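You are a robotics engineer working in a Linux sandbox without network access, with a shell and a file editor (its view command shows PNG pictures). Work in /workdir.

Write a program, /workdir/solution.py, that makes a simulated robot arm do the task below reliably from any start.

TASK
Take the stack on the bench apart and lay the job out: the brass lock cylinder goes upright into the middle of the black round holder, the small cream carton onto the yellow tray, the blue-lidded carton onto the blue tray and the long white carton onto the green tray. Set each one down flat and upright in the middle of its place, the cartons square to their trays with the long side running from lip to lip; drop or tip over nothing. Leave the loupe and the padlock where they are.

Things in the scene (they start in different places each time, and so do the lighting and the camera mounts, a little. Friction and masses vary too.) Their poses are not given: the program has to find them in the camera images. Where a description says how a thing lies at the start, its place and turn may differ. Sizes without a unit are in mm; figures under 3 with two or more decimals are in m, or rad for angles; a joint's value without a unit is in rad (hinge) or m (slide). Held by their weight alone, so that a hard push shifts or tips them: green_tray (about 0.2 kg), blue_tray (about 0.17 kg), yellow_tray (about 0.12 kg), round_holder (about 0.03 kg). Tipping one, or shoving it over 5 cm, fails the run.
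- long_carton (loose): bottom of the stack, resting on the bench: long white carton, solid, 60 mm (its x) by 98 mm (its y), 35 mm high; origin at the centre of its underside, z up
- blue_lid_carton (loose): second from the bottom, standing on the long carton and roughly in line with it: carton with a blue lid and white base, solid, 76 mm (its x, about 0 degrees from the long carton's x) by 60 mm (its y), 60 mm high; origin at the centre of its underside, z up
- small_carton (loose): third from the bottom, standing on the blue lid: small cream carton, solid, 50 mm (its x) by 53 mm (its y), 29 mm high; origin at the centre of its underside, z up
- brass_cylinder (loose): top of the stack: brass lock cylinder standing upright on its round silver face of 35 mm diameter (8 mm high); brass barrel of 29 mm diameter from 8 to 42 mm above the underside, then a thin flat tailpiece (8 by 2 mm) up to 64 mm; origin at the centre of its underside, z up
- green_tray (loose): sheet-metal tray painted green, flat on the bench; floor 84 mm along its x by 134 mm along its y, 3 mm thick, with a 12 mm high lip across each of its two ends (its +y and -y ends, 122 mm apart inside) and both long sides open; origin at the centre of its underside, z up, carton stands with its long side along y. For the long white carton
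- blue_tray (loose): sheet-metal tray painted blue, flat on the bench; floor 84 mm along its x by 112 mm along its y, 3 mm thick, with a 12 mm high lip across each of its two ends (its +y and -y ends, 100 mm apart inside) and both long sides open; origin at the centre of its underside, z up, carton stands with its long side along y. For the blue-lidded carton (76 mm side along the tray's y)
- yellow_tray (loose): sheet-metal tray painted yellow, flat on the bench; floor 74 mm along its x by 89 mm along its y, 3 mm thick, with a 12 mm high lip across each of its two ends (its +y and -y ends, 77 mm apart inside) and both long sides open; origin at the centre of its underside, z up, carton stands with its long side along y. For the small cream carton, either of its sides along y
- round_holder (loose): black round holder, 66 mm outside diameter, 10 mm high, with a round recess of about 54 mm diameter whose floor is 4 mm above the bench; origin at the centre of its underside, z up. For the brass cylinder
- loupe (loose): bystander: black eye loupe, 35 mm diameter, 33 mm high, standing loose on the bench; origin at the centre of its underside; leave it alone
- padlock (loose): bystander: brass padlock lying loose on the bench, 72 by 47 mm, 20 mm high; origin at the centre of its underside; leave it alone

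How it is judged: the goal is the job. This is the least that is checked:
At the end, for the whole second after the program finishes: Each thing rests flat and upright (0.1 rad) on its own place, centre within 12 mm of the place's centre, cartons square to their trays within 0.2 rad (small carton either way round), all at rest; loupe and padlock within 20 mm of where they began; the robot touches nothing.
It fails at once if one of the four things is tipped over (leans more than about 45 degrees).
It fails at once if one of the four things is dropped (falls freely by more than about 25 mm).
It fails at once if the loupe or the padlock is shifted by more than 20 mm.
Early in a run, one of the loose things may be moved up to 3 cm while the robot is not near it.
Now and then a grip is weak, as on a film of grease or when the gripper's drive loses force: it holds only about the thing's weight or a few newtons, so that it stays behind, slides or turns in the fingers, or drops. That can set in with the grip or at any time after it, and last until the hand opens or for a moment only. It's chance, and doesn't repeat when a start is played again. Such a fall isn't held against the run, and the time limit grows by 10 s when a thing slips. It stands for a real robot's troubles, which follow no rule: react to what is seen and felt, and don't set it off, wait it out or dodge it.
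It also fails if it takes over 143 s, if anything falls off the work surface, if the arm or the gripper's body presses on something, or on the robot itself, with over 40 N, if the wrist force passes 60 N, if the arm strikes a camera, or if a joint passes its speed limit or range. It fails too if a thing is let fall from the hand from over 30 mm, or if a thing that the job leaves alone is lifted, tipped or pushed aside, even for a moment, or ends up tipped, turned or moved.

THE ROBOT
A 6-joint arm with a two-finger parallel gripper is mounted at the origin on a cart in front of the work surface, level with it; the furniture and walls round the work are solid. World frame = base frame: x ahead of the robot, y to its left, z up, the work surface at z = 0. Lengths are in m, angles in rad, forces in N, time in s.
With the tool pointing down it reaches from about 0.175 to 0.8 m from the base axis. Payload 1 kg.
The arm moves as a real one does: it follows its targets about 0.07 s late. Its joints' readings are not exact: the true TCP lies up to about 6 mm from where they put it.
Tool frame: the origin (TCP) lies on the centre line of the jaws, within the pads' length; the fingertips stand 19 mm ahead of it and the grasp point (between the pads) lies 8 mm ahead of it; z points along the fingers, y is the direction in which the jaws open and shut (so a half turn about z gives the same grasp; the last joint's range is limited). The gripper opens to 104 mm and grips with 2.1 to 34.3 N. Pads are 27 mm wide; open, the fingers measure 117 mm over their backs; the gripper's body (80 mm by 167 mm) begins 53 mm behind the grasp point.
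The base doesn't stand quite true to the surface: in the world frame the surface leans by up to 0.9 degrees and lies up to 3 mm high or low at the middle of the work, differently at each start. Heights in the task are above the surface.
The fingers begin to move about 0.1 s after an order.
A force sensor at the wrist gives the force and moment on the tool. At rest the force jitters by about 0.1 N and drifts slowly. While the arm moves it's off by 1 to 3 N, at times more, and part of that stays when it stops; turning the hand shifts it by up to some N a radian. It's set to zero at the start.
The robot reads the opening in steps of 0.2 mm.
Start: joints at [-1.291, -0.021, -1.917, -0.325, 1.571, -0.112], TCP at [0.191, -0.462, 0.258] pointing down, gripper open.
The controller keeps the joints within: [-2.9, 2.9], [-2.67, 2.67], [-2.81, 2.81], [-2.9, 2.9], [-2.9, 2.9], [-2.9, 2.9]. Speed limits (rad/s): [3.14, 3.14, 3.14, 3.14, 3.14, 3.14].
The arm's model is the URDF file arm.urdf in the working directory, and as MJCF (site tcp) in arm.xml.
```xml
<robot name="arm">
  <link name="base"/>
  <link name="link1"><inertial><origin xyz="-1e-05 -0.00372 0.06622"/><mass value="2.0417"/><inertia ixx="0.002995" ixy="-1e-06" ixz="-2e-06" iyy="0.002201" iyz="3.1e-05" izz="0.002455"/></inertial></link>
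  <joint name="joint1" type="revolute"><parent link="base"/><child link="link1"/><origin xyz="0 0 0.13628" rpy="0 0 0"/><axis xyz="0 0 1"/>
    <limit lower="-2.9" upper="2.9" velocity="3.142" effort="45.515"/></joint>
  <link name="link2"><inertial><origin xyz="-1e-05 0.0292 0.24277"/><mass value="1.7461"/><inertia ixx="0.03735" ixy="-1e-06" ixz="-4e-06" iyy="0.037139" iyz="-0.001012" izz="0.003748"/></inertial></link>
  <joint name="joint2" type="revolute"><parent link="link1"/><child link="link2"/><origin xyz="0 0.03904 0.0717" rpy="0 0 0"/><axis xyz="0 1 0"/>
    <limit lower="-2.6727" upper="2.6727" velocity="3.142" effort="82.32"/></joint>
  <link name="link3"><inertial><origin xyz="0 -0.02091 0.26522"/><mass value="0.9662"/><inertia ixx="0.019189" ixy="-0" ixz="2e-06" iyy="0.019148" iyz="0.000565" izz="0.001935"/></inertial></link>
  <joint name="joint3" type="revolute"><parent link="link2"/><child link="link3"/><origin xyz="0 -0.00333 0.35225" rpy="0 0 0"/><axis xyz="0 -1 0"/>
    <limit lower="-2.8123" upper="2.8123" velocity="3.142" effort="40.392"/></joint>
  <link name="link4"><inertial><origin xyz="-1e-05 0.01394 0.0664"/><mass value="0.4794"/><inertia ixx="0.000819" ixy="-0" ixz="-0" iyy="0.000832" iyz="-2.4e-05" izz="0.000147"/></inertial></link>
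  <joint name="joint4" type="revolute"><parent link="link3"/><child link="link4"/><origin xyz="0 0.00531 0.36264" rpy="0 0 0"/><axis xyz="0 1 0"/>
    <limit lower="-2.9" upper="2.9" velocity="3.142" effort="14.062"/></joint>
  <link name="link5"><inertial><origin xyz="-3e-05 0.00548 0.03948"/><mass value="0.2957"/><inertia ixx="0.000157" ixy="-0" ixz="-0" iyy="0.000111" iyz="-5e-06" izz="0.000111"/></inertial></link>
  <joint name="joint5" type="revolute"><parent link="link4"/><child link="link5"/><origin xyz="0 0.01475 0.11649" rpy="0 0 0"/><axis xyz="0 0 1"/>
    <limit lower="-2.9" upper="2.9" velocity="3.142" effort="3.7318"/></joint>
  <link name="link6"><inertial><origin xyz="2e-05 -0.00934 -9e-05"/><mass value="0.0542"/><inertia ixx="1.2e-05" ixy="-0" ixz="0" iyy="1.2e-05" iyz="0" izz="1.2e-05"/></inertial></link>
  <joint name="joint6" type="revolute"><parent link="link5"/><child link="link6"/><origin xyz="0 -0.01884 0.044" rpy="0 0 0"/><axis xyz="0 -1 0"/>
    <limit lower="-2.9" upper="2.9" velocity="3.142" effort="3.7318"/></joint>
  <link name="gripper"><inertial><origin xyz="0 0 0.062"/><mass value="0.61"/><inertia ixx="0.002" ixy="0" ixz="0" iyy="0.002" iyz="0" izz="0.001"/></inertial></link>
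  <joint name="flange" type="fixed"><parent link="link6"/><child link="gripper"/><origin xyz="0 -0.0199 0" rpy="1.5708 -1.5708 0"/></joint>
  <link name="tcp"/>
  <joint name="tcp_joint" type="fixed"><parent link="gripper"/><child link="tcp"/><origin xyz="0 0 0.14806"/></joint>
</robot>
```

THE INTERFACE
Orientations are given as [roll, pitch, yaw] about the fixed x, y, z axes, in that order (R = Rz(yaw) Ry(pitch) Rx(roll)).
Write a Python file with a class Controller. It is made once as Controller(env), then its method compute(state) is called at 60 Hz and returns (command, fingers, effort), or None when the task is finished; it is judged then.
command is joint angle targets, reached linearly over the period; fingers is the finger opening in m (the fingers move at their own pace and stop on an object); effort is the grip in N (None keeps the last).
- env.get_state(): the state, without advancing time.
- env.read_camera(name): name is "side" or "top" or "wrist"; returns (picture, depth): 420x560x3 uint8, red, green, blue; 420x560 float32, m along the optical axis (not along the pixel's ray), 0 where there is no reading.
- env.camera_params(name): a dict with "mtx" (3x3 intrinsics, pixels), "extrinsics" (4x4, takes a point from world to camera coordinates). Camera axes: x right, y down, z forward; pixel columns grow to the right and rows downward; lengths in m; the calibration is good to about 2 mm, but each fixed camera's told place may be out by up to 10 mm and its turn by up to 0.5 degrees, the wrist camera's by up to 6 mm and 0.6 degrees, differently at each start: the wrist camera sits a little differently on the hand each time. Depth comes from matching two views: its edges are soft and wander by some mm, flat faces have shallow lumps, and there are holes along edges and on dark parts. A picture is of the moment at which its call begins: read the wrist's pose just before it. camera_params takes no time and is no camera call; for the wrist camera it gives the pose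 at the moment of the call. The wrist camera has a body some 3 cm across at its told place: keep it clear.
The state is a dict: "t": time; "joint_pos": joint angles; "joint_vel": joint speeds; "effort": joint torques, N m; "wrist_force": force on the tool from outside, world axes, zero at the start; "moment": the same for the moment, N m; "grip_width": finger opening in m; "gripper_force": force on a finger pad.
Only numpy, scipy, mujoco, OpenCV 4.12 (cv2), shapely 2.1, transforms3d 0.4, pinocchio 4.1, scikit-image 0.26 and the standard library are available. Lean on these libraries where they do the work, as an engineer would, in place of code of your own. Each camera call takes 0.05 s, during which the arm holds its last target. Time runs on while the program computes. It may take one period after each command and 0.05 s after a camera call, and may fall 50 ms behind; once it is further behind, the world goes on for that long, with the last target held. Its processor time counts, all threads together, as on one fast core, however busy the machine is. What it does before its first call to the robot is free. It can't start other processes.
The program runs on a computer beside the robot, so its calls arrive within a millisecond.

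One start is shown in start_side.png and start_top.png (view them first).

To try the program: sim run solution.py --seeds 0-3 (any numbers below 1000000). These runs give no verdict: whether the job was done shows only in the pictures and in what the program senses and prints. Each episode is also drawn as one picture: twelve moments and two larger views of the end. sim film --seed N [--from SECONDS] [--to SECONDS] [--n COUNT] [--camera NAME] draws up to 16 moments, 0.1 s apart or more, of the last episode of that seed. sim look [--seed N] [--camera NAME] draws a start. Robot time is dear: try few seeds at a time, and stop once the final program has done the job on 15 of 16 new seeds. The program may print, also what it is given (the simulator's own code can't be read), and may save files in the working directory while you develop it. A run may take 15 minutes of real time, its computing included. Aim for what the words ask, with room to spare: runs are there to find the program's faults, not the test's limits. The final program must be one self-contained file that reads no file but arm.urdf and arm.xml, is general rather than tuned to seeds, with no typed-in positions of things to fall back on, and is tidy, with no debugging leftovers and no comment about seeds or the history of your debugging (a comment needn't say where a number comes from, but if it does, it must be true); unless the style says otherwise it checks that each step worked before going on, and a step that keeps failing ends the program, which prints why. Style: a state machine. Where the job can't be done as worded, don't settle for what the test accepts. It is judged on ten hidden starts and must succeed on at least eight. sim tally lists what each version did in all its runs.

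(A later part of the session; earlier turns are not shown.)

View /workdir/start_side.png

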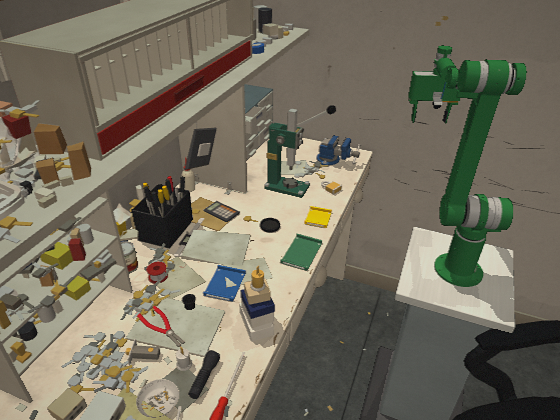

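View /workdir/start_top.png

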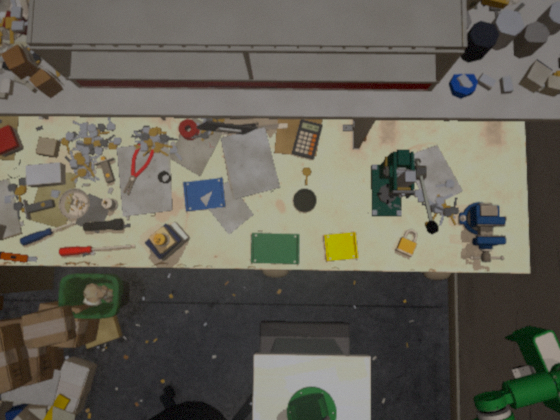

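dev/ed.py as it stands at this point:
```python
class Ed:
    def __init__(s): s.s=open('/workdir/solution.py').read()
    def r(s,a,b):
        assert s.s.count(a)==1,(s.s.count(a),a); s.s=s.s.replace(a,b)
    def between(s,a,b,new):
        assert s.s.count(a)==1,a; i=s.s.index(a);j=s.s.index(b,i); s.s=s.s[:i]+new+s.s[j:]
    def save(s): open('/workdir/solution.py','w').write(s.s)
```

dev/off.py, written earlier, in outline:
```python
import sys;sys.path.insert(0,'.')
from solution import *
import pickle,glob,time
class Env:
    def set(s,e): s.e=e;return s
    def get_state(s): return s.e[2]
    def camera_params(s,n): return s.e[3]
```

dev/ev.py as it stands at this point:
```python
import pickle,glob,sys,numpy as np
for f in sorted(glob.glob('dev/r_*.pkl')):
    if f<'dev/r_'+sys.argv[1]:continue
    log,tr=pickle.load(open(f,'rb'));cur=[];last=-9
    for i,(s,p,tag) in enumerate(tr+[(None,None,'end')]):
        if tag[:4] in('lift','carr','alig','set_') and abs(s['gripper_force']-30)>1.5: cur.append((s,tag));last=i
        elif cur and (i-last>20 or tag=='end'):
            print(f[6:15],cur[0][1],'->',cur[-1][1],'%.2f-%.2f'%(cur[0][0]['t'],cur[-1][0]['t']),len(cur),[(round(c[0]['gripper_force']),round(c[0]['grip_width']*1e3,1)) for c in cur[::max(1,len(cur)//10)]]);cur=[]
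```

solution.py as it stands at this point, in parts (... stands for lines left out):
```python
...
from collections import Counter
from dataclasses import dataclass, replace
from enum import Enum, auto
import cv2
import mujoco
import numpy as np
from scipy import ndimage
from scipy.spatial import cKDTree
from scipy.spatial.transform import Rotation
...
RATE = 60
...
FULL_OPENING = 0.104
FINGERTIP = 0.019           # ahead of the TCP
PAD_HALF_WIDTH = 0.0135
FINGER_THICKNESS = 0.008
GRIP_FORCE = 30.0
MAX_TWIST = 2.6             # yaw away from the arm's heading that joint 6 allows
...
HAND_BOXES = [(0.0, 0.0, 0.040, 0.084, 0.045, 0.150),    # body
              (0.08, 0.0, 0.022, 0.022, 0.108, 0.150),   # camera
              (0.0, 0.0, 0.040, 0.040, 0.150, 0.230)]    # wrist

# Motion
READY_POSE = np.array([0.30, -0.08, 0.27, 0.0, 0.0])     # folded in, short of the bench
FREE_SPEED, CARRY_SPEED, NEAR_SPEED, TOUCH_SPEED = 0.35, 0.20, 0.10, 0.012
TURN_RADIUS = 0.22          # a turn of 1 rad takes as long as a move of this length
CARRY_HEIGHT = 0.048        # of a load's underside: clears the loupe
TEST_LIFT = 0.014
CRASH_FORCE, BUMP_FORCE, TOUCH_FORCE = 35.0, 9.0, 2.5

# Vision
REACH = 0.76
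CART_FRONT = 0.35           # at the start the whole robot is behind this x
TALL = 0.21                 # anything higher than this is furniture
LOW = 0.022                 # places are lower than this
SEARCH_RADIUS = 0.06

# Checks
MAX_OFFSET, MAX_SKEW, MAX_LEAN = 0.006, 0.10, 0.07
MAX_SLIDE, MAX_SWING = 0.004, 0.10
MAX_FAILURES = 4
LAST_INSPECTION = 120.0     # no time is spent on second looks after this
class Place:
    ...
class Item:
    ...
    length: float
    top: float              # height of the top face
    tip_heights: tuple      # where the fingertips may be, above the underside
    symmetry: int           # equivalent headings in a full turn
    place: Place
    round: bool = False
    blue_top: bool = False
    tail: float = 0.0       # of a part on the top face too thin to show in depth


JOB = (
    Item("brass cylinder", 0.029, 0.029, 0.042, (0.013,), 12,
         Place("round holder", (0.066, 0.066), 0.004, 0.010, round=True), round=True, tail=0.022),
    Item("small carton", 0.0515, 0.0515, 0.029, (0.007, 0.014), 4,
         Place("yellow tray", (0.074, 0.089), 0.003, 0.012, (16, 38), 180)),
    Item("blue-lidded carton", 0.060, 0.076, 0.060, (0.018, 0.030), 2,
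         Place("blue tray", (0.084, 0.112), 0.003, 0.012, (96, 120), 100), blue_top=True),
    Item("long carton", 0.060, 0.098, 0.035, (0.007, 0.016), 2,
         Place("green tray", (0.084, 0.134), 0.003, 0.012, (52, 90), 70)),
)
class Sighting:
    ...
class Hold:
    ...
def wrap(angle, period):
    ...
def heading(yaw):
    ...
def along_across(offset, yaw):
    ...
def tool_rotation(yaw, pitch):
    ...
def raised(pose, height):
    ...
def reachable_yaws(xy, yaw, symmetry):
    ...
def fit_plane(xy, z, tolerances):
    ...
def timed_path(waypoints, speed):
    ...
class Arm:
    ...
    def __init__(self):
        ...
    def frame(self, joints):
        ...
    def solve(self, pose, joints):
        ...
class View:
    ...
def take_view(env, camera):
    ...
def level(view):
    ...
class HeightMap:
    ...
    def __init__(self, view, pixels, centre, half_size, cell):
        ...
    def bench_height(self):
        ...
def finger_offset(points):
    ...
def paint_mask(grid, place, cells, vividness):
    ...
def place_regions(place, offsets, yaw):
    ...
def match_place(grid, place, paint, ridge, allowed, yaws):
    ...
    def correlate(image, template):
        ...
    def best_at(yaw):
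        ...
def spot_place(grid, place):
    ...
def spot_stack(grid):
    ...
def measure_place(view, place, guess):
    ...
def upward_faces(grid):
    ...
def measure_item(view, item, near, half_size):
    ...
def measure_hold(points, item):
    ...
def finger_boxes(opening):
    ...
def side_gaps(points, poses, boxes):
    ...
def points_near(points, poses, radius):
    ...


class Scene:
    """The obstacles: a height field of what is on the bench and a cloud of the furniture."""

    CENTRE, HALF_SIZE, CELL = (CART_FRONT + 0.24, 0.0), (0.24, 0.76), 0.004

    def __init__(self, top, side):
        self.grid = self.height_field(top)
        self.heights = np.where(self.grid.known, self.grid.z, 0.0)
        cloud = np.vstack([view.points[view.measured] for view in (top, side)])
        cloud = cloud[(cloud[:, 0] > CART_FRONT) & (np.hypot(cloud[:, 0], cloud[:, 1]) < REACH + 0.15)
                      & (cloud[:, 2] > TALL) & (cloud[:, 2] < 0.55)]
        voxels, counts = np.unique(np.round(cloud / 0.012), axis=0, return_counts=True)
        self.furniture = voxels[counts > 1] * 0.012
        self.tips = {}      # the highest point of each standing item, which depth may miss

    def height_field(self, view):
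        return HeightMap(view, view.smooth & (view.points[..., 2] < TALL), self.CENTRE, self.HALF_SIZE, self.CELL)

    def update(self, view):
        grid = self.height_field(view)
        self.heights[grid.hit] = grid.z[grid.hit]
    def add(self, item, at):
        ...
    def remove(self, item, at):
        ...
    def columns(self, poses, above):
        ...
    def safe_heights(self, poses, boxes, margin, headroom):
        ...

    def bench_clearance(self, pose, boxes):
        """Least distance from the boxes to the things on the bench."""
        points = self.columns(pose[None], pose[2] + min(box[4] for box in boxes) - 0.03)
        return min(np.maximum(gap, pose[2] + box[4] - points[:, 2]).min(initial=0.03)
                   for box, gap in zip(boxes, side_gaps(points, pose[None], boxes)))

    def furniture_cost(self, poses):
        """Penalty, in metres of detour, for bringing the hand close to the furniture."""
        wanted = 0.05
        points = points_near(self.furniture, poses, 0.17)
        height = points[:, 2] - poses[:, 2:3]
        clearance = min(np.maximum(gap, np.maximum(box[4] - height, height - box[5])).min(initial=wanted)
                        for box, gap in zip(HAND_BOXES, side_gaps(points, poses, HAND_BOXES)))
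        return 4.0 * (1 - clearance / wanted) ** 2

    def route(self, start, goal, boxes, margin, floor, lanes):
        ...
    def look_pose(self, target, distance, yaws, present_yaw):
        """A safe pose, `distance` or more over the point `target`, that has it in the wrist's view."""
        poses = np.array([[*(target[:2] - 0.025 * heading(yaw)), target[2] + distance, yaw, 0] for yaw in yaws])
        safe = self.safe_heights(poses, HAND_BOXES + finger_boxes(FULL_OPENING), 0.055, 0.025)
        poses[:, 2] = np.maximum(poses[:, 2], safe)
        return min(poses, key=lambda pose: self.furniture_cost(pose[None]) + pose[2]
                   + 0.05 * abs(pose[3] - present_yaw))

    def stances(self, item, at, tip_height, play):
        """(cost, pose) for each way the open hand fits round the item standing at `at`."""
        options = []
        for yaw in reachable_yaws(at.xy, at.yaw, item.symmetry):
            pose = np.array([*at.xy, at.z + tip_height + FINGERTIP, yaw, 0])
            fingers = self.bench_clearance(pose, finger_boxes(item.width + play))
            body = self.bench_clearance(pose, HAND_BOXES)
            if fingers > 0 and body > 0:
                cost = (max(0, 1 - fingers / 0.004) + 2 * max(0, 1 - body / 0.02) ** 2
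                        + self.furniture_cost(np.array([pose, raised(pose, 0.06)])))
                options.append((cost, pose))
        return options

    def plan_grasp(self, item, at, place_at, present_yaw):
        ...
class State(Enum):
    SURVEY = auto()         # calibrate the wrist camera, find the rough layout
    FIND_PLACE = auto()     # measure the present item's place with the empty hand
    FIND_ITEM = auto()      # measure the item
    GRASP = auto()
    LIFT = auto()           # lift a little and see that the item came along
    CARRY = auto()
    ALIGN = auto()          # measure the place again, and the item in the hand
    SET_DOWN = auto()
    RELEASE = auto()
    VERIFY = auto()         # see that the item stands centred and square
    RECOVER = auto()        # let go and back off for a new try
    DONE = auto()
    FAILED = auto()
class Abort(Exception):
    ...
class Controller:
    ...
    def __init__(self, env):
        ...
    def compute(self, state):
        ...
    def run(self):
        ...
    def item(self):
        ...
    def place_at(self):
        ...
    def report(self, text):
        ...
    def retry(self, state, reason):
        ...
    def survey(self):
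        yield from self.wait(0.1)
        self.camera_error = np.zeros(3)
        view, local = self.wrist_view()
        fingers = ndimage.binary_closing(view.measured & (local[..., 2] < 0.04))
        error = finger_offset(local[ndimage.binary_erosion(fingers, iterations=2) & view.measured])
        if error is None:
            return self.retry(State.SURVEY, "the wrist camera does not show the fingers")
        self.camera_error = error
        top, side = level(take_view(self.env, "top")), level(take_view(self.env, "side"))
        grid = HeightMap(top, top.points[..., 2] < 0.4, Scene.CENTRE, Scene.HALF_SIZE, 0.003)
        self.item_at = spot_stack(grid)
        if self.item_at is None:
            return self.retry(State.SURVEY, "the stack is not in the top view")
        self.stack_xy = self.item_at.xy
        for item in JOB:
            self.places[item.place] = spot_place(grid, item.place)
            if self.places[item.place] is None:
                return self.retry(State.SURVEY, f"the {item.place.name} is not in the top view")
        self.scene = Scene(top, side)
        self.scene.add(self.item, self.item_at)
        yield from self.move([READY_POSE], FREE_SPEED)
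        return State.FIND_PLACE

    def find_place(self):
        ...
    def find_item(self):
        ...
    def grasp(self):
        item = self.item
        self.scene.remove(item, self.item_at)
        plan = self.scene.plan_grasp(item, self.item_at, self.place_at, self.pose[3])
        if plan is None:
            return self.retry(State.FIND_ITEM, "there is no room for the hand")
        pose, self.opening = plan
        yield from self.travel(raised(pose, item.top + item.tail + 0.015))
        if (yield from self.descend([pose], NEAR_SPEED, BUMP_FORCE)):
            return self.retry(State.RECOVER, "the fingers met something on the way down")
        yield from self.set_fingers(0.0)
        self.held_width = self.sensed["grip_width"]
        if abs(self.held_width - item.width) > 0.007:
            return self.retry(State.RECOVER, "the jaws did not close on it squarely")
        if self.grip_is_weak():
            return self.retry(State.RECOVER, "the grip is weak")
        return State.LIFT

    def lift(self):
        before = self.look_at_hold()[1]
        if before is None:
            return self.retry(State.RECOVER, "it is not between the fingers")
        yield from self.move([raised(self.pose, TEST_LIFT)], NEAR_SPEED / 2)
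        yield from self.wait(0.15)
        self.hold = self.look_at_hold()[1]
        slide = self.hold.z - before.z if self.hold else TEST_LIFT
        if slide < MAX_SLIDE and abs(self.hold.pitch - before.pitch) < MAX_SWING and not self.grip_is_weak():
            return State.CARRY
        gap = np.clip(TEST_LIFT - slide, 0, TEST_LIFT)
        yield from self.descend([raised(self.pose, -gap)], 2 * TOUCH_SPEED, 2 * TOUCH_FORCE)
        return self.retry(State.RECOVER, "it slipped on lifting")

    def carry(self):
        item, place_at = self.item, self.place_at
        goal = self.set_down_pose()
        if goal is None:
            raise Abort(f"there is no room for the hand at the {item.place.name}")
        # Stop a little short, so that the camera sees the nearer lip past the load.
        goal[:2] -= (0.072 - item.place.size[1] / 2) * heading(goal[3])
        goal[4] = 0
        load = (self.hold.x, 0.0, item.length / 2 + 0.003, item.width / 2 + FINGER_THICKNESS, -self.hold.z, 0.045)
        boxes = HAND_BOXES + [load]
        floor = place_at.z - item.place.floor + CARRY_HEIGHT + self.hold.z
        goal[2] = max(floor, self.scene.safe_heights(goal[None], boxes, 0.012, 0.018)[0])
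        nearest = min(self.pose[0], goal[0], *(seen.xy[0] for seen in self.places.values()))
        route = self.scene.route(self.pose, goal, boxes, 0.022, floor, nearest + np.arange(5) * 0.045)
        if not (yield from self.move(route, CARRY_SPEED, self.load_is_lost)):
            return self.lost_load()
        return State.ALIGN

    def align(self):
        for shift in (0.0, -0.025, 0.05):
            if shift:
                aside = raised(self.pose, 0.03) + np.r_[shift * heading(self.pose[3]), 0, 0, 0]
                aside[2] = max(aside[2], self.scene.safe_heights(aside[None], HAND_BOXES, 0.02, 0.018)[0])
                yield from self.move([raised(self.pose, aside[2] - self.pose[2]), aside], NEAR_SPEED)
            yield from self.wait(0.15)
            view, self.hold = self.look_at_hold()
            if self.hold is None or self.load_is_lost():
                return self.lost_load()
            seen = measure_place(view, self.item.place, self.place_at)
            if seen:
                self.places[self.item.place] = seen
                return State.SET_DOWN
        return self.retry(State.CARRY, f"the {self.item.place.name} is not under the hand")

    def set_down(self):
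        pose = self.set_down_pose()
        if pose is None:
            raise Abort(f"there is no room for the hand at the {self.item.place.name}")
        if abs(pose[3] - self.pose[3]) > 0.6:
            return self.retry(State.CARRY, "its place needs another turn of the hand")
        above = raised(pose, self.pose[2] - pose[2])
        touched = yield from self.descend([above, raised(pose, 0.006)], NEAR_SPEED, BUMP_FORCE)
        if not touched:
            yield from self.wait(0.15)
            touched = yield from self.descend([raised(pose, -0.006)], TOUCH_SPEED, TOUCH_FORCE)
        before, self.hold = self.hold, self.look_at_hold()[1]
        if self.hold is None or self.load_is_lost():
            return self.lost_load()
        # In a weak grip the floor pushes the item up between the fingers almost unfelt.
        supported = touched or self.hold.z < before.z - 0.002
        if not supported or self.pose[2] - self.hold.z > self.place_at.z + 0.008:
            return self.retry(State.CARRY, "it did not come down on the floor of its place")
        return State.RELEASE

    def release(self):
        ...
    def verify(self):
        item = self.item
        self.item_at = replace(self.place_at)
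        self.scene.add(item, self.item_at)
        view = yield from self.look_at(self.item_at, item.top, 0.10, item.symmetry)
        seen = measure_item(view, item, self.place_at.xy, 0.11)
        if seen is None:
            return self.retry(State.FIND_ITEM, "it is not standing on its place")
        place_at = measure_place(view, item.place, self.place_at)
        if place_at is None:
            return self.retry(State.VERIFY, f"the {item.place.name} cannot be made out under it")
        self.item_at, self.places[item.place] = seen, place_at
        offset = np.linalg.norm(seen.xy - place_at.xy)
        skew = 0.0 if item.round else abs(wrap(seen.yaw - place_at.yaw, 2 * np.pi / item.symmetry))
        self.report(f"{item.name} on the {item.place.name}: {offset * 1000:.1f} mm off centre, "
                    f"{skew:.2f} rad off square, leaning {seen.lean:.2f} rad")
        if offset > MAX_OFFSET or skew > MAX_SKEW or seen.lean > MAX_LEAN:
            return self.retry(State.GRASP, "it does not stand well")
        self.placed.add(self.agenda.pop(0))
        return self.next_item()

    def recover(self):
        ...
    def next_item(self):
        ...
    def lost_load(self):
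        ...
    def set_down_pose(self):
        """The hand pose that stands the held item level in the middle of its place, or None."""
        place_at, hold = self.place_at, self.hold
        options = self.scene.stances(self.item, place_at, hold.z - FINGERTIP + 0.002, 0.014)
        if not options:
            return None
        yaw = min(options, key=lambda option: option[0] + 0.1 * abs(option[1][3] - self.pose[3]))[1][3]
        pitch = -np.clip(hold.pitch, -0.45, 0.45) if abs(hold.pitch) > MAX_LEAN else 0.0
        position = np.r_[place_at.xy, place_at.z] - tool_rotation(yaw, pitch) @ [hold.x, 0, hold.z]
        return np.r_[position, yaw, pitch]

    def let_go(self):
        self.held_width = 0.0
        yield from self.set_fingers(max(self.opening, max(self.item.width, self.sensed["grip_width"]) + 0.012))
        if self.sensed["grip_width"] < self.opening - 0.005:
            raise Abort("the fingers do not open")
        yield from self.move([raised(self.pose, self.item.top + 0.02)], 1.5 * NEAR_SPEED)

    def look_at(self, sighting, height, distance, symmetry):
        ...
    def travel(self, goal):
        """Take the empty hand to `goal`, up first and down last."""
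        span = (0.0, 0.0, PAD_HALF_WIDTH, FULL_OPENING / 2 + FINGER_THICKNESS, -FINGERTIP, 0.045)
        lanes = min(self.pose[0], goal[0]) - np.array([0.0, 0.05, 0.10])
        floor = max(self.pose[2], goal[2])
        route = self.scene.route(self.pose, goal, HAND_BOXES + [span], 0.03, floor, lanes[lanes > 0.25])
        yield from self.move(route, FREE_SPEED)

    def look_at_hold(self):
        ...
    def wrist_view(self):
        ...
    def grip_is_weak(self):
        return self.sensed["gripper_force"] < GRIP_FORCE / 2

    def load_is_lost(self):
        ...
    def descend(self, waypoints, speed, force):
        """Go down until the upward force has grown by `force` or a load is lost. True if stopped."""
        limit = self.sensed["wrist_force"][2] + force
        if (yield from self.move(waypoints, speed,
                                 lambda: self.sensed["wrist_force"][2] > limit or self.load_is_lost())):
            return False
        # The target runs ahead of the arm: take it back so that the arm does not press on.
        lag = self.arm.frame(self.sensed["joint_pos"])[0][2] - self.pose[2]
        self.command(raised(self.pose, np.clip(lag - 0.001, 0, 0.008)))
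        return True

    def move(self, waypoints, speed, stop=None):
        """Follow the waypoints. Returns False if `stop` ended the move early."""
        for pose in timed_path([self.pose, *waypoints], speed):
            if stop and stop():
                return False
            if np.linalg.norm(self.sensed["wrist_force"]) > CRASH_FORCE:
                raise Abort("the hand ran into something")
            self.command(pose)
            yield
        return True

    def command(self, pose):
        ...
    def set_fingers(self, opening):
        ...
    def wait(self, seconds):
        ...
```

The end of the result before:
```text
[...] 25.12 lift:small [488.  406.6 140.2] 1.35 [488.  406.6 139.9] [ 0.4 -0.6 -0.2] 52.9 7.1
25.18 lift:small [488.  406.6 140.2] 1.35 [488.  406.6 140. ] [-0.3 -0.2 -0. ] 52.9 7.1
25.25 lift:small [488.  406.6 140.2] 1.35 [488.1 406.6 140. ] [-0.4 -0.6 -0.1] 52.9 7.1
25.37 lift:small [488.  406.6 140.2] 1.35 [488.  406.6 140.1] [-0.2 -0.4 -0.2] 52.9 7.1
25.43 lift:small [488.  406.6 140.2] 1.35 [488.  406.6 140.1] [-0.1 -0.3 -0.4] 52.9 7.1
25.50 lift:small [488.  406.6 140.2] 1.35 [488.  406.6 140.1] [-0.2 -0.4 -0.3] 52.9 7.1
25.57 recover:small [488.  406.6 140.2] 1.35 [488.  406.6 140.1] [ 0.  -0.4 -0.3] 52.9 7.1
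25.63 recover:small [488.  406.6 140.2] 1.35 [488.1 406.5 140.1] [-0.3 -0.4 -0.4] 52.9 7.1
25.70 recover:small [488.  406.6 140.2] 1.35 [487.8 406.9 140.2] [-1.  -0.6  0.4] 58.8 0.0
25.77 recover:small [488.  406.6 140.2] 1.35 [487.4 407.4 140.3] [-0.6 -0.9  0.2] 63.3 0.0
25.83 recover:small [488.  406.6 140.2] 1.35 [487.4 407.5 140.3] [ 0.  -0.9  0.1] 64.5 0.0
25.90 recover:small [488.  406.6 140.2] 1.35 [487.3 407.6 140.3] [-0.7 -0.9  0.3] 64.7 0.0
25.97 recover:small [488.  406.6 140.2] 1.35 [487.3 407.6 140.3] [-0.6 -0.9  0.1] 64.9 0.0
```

```bash
cd /workdir/dev; python3 - <<'E'
from ed import Ed
e=Ed()
e.r("TALL = 0.21                 # anything higher than this is furniture","TALL = 0.21                 # only furniture is higher than this")
e.r("CRASH_FORCE, BUMP","FURNITURE_GAP = 0.05        # kept between the hand and the furniture where there is a choice\nCRASH_FORCE, BUMP")
e.r("def __init__(self, top, side):","def __init__(self, top, side, stack_xy):")
e.r("""                      & (cloud[:, 2] > TALL) & (cloud[:, 2] < 0.55)]
""","""                      & (cloud[:, 2] > 0.08) & (cloud[:, 2] < 0.55)]
        stray = (cloud[:, 2] < TALL) & ~self.stands_high(cloud[:, :2], stack_xy)
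        cloud = cloud[~stray]
""")
e.r("""    def height_field(self""",'''    def stands_high(self, xy, stack_xy):
        """Whether the top camera bears out something high, other than the stack, near each xy."""
        high = ~self.grid.known | (self.heights > 0.06)
        high &= np.linalg.norm(self.grid.xy - stack_xy, axis=-1) > 0.13
        return cKDTree(self.grid.xy[high]).query(xy)[0] < 0.02

    def height_field(self''')
e.between("    def furniture_cost(self","    def stances(",'''    def furniture_clearance(self, poses):
        """Distance from the hand to the furniture at each pose; negative if they overlap."""
        points = points_near(self.furniture, poses, 0.17)
        height = points[:, 2] - poses[:, 2:3]
        distances = [np.maximum(gap, np.maximum(box[4] - height, height - box[5]))
                     for box, gap in zip(HAND_BOXES, side_gaps(points, poses, HAND_BOXES))]
        return np.min(distances, axis=(0, 2), initial=FURNITURE_GAP)

    def furniture_cost(self, poses):
        """Penalty, in metres of detour, for bringing the hand close to the furniture."""
        closeness = 1 - self.furniture_clearance(poses) / FURNITURE_GAP
        return np.inf if closeness.max() >= 1 else 4 * closeness.max() ** 3 + np.mean(closeness ** 2)

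    def route(self, start, goal, boxes, margin, floors, lanes):
        """Waypoints to `goal`, or None: straight or by a lane (an x value), no lower than a floor."""
        share = np.linspace(0, 1, 37)
        straight = start + share[:, None] * (goal - start)
        bulge = np.sin(np.pi / 2 * np.minimum(1, 3 * np.minimum(share, 1 - share)))
        best, least_cost = None, np.inf
        for lane in (None, *lanes):
            poses = straight.copy()
            if lane is not None:
                poses[:, 0] += bulge * (lane - poses[:, 0])
            safe = self.safe_heights(poses, boxes, margin, HEADROOM)
            run = np.r_[0, np.cumsum(np.linalg.norm(np.diff(poses, axis=0) * [1, 1, 0, 0.1, 0], axis=1))]
            for floor in floors:
                ramps = (safe - 2.0 * np.abs(run[:, None] - run)).max(axis=1)
                poses[:, 2] = np.maximum(ramps, max(floor, min(start[2], goal[2])))
                waypoints = np.vstack([np.linspace(start, poses[0], 4), poses, np.linspace(poses[-1], goal, 4)])
                length = np.linalg.norm(np.diff(waypoints[:, :3], axis=0), axis=1).sum()
                cost = length + 2 * np.diff(run) @ (safe[1:] > floor + 0.002)   # rather round things than over
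                if cost < least_cost - 0.005:
                    cost += self.furniture_cost(waypoints[np.abs(waypoints - start).max(axis=1) > 0.005])
                if cost < least_cost - 0.005:
                    best, least_cost = waypoints, cost
        return best

    def look_pose(self, target, distance, yaws, present_yaw):
        """A safe pose, `distance` or more over the point `target`, that has it in the wrist's view."""
        options = []
        for yaw in yaws:
            for aside in (0.0, 0.04, -0.04, 0.075, -0.075):
                xy = target[:2] - 0.025 * heading(yaw) + aside * heading(yaw + np.pi / 2)
                if abs(yaw - np.arctan2(xy[1], xy[0])) < MAX_TWIST:
                    options.append(([*xy, target[2] + distance, yaw, 0], 3 * abs(aside)))
        poses, costs = map(np.array, zip(*options))
        safe = self.safe_heights(poses, HAND_BOXES + finger_boxes(FULL_OPENING), 0.055, 0.025)
        poses[:, 2] = np.maximum(poses[:, 2], safe)
        costs += poses[:, 2] + 0.1 * np.abs(poses[:, 3] - present_yaw)
        return poses[np.argmin(costs + [self.furniture_cost(pose[None]) for pose in poses])]

''')
e.r("""        closeness = 1 - self.furniture_clearance(poses) / FURNITURE_GAP
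""","""        if len(poses) == 0:
            return 0.0
        closeness = 1 - self.furniture_clearance(poses) / FURNITURE_GAP
""")
e.between("            if fingers > 0 and body > 0:","        return options",'''            furniture = self.furniture_cost(np.array([pose, raised(pose, item.withdrawal)]))
            if fingers > 0 and body > 0 and np.isfinite(furniture):
                options.append((max(0, 1 - fingers / 0.004) + 2 * max(0, 1 - body / 0.02) ** 2 + furniture, pose))
''')
e.r("""too thin to show in depth
""",'''too thin to show in depth

    @property
    def withdrawal(self):
        """How far the hand must rise from a grasp to be clear of the item."""
        return self.top + self.tail - min(self.tip_heights) + HEADROOM
''')
e.r("TEST_LIFT =","HEADROOM = 0.018            # over anything that the hand or its load passes\nTEST_LIFT =")
e.r("raised(pose, item.top + item.tail + 0.015)","raised(pose, item.withdrawal)")
e.r("raised(self.pose, self.item.top + 0.02)","raised(self.pose, self.item.withdrawal)")
e.r("Scene(top, side)","Scene(top, side, self.stack_xy)")
e.between("    def carry(self)","            yield from self.wait(0.15)\n            view, self.hold",'''    def carry(self):
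        # Stop a little short, so that the camera sees the nearer lip past the load.
        short = min(0.072 - self.item.place.size[1] / 2, 0.02)
        return State.ALIGN if (yield from self.bring_over_place(short)) else self.lost_load()

    def align(self):
        for short in (None, 0.04, -0.015):
            if short is not None:
                yield from self.bring_over_place(short)
''')
e.r("""        if pose is None:
            raise Abort(f"there is no room for the hand at the {self.item.place.name}")
""","")
e.r("""middle of its place, or None.""","""middle of its place.""")
e.r("""        if not options:
            return None
        yaw = min""","""        if not options:
            raise Abort(f"there is no room for the hand at the {self.item.place.name}")
        yaw = min""")
e.r("""    def let_go(self):""",'''    def bring_over_place(self, short):
        """Carry the load to a point `short` of its place. False if it was lost on the way."""
        item, hold = self.item, self.hold
        goal = self.set_down_pose()
        goal[:2] -= short * heading(goal[3])
        goal[4] = 0
        hang = hold.z + item.length / 2 * abs(np.sin(hold.pitch))
        boxes = HAND_BOXES + [(hold.x, 0.0, item.length / 2 + 0.003, item.width / 2 + FINGER_THICKNESS, -hang, 0.0)]
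        floor = self.place_at.z - item.place.floor + CARRY_HEIGHT + hang
        goal[2] = max(floor, self.scene.safe_heights(goal[None], boxes, 0.012, HEADROOM)[0])
        front = min(self.stack_xy[0], *(seen.xy[0] for seen in self.places.values()))
        lanes = front + 0.045 * np.arange(5)    # all over the bench
        route = self.scene.route(self.pose, goal, boxes, 0.022, [floor], lanes)
        if route is None:
            raise Abort(f"there is no free way to the {item.place.name}")
        return (yield from self.move(route, CARRY_SPEED, self.load_is_lost))

    def let_go(self):''')
e.between("        floor = max(self.pose[2], goal[2])","        yield from self.move(route, FREE_SPEED)",'''        floors = sorted([self.pose[2], goal[2]], reverse=True)
        route = self.scene.route(self.pose, goal, HAND_BOXES + [span], 0.03, floors, lanes[lanes > 0.25])
        if route is None:
            raise Abort("there is no free way for the hand")
''')
e.r('to `goal`, up first and down last.','to `goal`: up first and down last, if the furniture allows.')
e.r("< GRIP_FORCE / 2","< 0.8 * GRIP_FORCE")
e.between("        for pose in timed_path([self.pose","        return True\n\n    def command",'''        path = timed_path([self.pose, *waypoints], speed)
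        progress, pace = 0.0, 1.0
        while progress < len(path) - 1:
            if stop and stop():
                return False
            if np.linalg.norm(self.sensed["wrist_force"]) > CRASH_FORCE:
                raise Abort("the hand ran into something")
            # A load in a weakened grip is moved more gently.
            pace += np.clip((0.6 if self.held_width and self.grip_is_weak() else 1.0) - pace, -0.02, 0.02)
            index, part = int(progress), progress % 1
            self.command((1 - part) * path[index] + part * path[index + 1])
            progress += pace
            yield
''')
e.r("""        pose, self.opening = plan
""","""        pose, opening = plan
""")
e.r("""        yield from self.travel(raised(pose, item.withdrawal))
""","""        self.opening = opening
        yield from self.travel(raised(pose, item.withdrawal))
""")
e.r("""        pose, opening = plan
        self.opening = opening
""","""        pose, self.opening = plan
""")
e.save()
E
cat > mock.py <<'E'
"""Kinematic stress test: recorded furniture, random layouts, perfect perception."""
import sys,os;os.environ['OPENBLAS_NUM_THREADS']='1';sys.path[:0]=['.','dev']
import solution as S
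from off import *
import io,contextlib
from shapely import affinity;from shapely.geometry import box
files=sorted(glob.glob('dev/r_*.pkl'))[:10]
def rect(xy,yaw,l,w): return affinity.translate(affinity.rotate(box(-l/2,-w/2,l/2,w/2),yaw,use_radians=True),*xy)
def one(seed):
    rng=np.random.default_rng(seed);log,_=pickle.load(open(files[seed%10],'rb'));env=Env()
    top,side=[level(take_view(env.set(e),'')) for e in log[1:3]]
    st=spot_stack(HeightMap(top, top.points[..., 2] < 0.4, Scene.CENTRE, Scene.HALF_SIZE, 0.003))
    sc=Scene(top,side,st.xy);X=sc.grid.xy
    F=sc.furniture;ph=F[(F[:,0]<.66)&(F[:,1]>-.14)&(F[:,1]<.5)]
    if seed<10:print('phantoms',len(ph),ph[:3].tolist())
    sc.heights[(X[...,0]<.67)&(X[...,1]>-.16)&(X[...,1]<.5)|(np.linalg.norm(X-st.xy,axis=-1)<.09)]=0
    while 1:
        xy=np.c_[rng.uniform(.43,.635,5),rng.uniform(-.115,.43,5)];yaw=np.r_[1.57+rng.uniform(-.33,.33,4),rng.uniform(0,3.14)]
        R=[rect(xy[i],yaw[i],*JOB[i].place.size[::-1]) for i in range(4)]+[rect(xy[4],yaw[4],.1,.065)]
        if xy[4,0]<.6 and not any((xy[:,0]>.53)&(xy[:,1]<-.085)) and min(R[i].distance(R[j]) for i in range(5) for j in range(i))>.02:break
    def stamp(it,at):
        a,b=along_across(X-at.xy,at.yaw);m=(abs(a)<it.length/2+.002)&(abs(b)<it.width/2+.002);sc.heights[m]=np.maximum(sc.heights[m],at.z+it.top)
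    at={it:Sighting(xy[4],sum(j.top for j in JOB[i+1:]),yaw[4]) for i,it in enumerate(JOB)}
    for it in JOB:stamp(it,at[it])
    pl={it.place:Sighting(xy[i],it.place.floor,yaw[i]) for i,it in enumerate(JOB)}
    S.measure_place=lambda v,p,g:replace(pl[p]);S.measure_item=lambda v,it,*a:replace(at[it])
    class C(Controller):
        hz=None
        def survey(s):
            s.scene=sc;s.places=dict(pl);s.item_at=replace(at[JOB[0]]);s.stack_xy=xy[4];sc.add(JOB[0],s.item_at)
            yield from s.move([READY_POSE],FREE_SPEED);return State.FIND_PLACE
        def wrist_view(s):return None,None
        def look_at_hold(s):return None,Hold(0,s.hz,0)
    sc.update=lambda v:None
    c=C(env);q=log[0][2]['joint_pos'];w=.104;t=0;P=[];vmax=0;fz=0;cl=1;buf=io.StringIO();t0=time.process_time()
    with contextlib.redirect_stdout(buf):
      while 1:
        r=c.compute(dict(t=t,joint_pos=q,wrist_force=np.array([0,0,fz]),grip_width=w,gripper_force=30))
        if r is None:break
        vmax=max(vmax,abs(r[0]-q).max()*60);q=r[0];t+=1/60;P.append(c.pose);it=c.item;p=c.pose
        if r[1]==0:
            w=it.width
            if c.hz is None:c.hz=p[2]-at[it].z
            fz=max(0,(pl[it.place].z-(p[2]-c.hz))*4000) if np.linalg.norm(p[:2]-pl[it.place].xy)<.02 else 0
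        else:
            w=r[1];fz=0
            if c.hz:at[it]=Sighting(p[:2].copy(),pl[it.place].z,p[3]);stamp(it,at[it]);c.hz=None
        if len(P)%4==0:
            B=HAND_BOXES+finger_boxes(w)+([(0,0,it.length/2,it.width/2,-c.hz,0)] if c.hz else [])
            for o in JOB:
                if o is it and np.linalg.norm(p[:2]-at[o].xy)<.002 or o is it and c.hz or np.linalg.norm(p[:2]-at[o].xy)<.004:continue
                g=np.dstack(np.meshgrid(np.linspace(-.5,.5,9)*o.length,np.linspace(-.5,.5,9)*o.width)).reshape(-1,2)
                pts=np.c_[at[o].xy+g[:,:1]*heading(at[o].yaw)+g[:,1:]*heading(at[o].yaw+1.57),np.full(81,at[o].z+o.top)];pts[40,2]+=o.tail
                cl=min(cl,min(np.maximum(gp,p[2]+b[4]-pts[:,2]).min() for b,gp in zip(B,side_gaps(pts,p[None],B))))
    P=np.array(P)[::5];fc=np.concatenate([sc.furniture_clearance(P[i:i+20]) for i in range(0,len(P),20)])
    msg=[l for l in buf.getvalue().split('\n') if l and 'off centre' not in l and 'job done' not in l]
    return seed,round(t),round(vmax,2),round(fc.min()*1e3),round(cl*1e3),P[fc.argmin()].round(2),msg,xy.round(2).tolist() if msg else ''
if __name__=='__main__':
    from multiprocessing import Pool
    R=Pool(4).map(one,range(int(sys.argv[1])))
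    for r in R:
        if r[3]<18 or r[4]<10 or r[6]:print(*r)
    print(np.percentile([r[1:5] for r in R],[0,10,50,100],axis=0))
E
cd ..; time python3 dev/mock.py 160
```

```text
phantoms 0 []
phantoms 0 []
phantoms 0 []
phantoms 0 []
phantoms 0 []
phantoms 0 []
phantoms 0 []
phantoms 0 []
phantoms 0 []
phantoms 0 []
2 61 1.64 9 15 [ 0.52 -0.11  0.06 -1.53  0.  ] [] 
5 58 1.65 17 16 [ 0.57  0.16  0.13 -0.24  0.  ] [] 
6 59 1.65 11 13 [ 0.61  0.2   0.08 -1.84  0.  ] [] 
8 62 1.9 17 16 [ 0.56 -0.05  0.16  1.1   0.  ] [] 
11 56 2.03 11 16 [0.59 0.19 0.13 1.28 0.  ] [] 
12 61 1.77 11 14 [ 0.63  0.29  0.1  -1.42  0.  ] [] 
13 67 2.03 5 15 [ 0.64 -0.09  0.18  1.83  0.  ] [] 
15 66 1.81 6 11 [ 0.52 -0.1   0.1  -0.39  0.  ] [] 
16 69 2.2 5 15 [ 0.5  -0.11  0.13 -0.62  0.  ] [] 
17 57 1.67 13 16 [ 0.58  0.17  0.22 -1.29  0.  ] [] 
18 56 2.18 9 11 [0.6  0.14 0.1  0.34 0.  ] [] 
19 61 2.11 1 16 [ 0.63 -0.06  0.17  1.68  0.  ] [] 
23 61 2.17 6 15 [ 0.58 -0.08  0.18  1.1   0.  ] [] 
26 64 1.65 15 10 [0.61 0.23 0.08 1.61 0.  ] [] 
30 62 1.68 13 16 [ 0.63  0.24  0.07 -0.12  0.  ] [] 
35 26 1.73 23 16 [ 0.51 -0.1   0.25  1.32  0.  ] ['[  21.1 s] small carton: there is no room for the hand; trying again', '[  24.5 s] small carton: there is no room for the hand; trying again', '[  25.4 s] small carton: there is no room for the hand; trying again', '[  26.3 s] giving up on the small carton: there is no room for the hand, 4 times', '[  26.3 s] job NOT done'] [[0.43, 0.32], [0.45, 0.14], [0.56, 0.18], [0.63, 0.42], [0.58, -0.08]]
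36 60 2.0 15 13 [0.62 0.27 0.08 0.26 0.  ] [] 
37 62 1.63 2 13 [0.65 0.25 0.08 2.89 0.  ] [] 
38 64 1.63 14 17 [0.61 0.18 0.08 2.85 0.  ] [] 
39 63 1.66 10 16 [ 0.57 -0.07  0.08  1.3   0.  ] [] 
41 59 1.55 14 15 [0.62 0.2  0.08 2.73 0.  ] [] 
44 62 1.91 7 17 [ 0.54 -0.08  0.16  1.24  0.  ] [] 
46 61 1.63 15 14 [0.61 0.26 0.1  1.28 0.  ] [] 
49 56 1.53 14 16 [ 0.6  -0.05  0.04  0.22  0.  ] [] 
53 66 2.25 14 15 [ 0.55 -0.07  0.17  1.19  0.  ] [] 
55 61 2.2 2 16 [ 0.63  0.23  0.08 -2.1   0.  ] [] 
58 60 1.97 12 15 [0.58 0.24 0.16 1.45 0.  ] [] 
60 64 1.69 0 16 [ 0.64 -0.07  0.18  1.75  0.  ] [] 
62 64 1.73 1 16 [0.6  0.25 0.16 1.6  0.  ] [] 
69 66 1.77 5 11 [ 0.52 -0.07  0.17  1.    0.  ] [] 
70 59 1.61 10 15 [0.63 0.13 0.07 1.42 0.  ] [] 
72 58 2.11 10 16 [ 0.61  0.19  0.1  -1.71  0.  ] [] 
75 59 1.65 17 17 [ 0.59  0.19  0.11 -1.36  0.  ] [] 
78 60 1.72 14 16 [ 0.58 -0.1   0.08  1.82  0.  ] [] 
80 64 2.0 11 16 [ 0.58  0.15  0.22 -1.31  0.  ] [] 
83 47 1.61 31 13 [0.61 0.3  0.08 2.11 0.  ] ['[  47.0 s] stopping: there is no free way to the green tray', '[  47.0 s] job NOT done'] [[0.6, 0.32], [0.5, 0.41], [0.5, 0.26], [0.52, -0.11], [0.49, 0.1]]
84 60 1.91 7 15 [ 0.57  0.18  0.13 -0.02  0.  ] [] 
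85 60 1.76 6 13 [0.61 0.23 0.1  1.44 0.  ] [] 
87 58 1.64 17 16 [0.62 0.28 0.07 1.54 0.  ] [] 
88 64 1.78 14 16 [ 0.52 -0.11  0.07  1.75  0.  ] [] 
89 63 2.23 10 16 [ 0.5  -0.13  0.08  1.86  0.  ] [] 
90 64 1.8 13 14 [ 0.58  0.13  0.16 -0.26  0.  ] [] 
91 61 1.96 11 14 [ 0.55 -0.09  0.16  1.5   0.  ] [] 
93 63 1.65 10 16 [ 0.61 -0.09  0.08  1.15  0.  ] [] 
95 61 1.8 13 16 [0.57 0.16 0.13 0.46 0.  ] [] 
103 60 1.75 7 12 [ 0.53 -0.13  0.12  1.87  0.  ] [] 
104 61 2.26 6 16 [ 0.62  0.17  0.1  -1.49  0.  ] [] 
106 62 1.68 13 16 [ 0.62  0.19  0.1  -0.13  0.  ] [] 
107 59 1.66 15 15 [ 0.63  0.31  0.09 -1.31  0.  ] [] 
111 56 1.62 2 14 [0.65 0.26 0.08 2.85 0.  ] [] 
114 59 1.66 12 15 [ 0.49 -0.09  0.08 -1.85  0.  ] [] 
119 62 1.64 12 16 [0.63 0.24 0.08 1.66 0.  ] [] 
123 55 1.78 6 16 [0.63 0.24 0.08 1.38 0.  ] [] 
128 60 2.17 9 13 [ 0.58 -0.05  0.14 -0.23  0.  ] [] 
130 64 1.79 5 16 [ 0.63 -0.07  0.18  1.76  0.  ] [] 
133 56 1.69 4 14 [0.59 0.17 0.16 2.15 0.  ] [] 
134 63 1.97 5 16 [0.58 0.15 0.22 0.79 0.  ] [] 
136 56 1.78 16 16 [ 0.61  0.25  0.07 -1.57  0.  ] [] 
141 61 1.64 15 16 [ 0.58 -0.08  0.17  1.33  0.  ] [] 
144 63 1.88 8 14 [0.62 0.14 0.07 1.34 0.  ] [] 
145 62 2.13 13 16 [ 0.62  0.2   0.08 -1.83  0.  ] [] 
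147 64 1.83 13 15 [0.65 0.28 0.07 3.01 0.  ] [] 
148 61 1.78 12 15 [0.62 0.22 0.08 2.69 0.  ] [] 
152 61 1.6 14 15 [ 0.61  0.16  0.08 -2.16  0.  ] [] 
154 65 1.7 13 16 [0.62 0.12 0.1  1.31 0.  ] [] 
158 65 1.8 11 14 [0.62 0.25 0.08 2.63 0.  ] [] 
159 67 1.68 3 16 [ 0.6  -0.06  0.09  0.19  0.  ] [] 
[[26.     1.26   0.    10.   ]
 [56.     1.6    6.    13.   ]
 [60.     1.705 21.    16.   ]
 [69.     2.26  48.    17.   ]]

real	1m32.969s
user	6m1.679s
sys	0m3.524s
```

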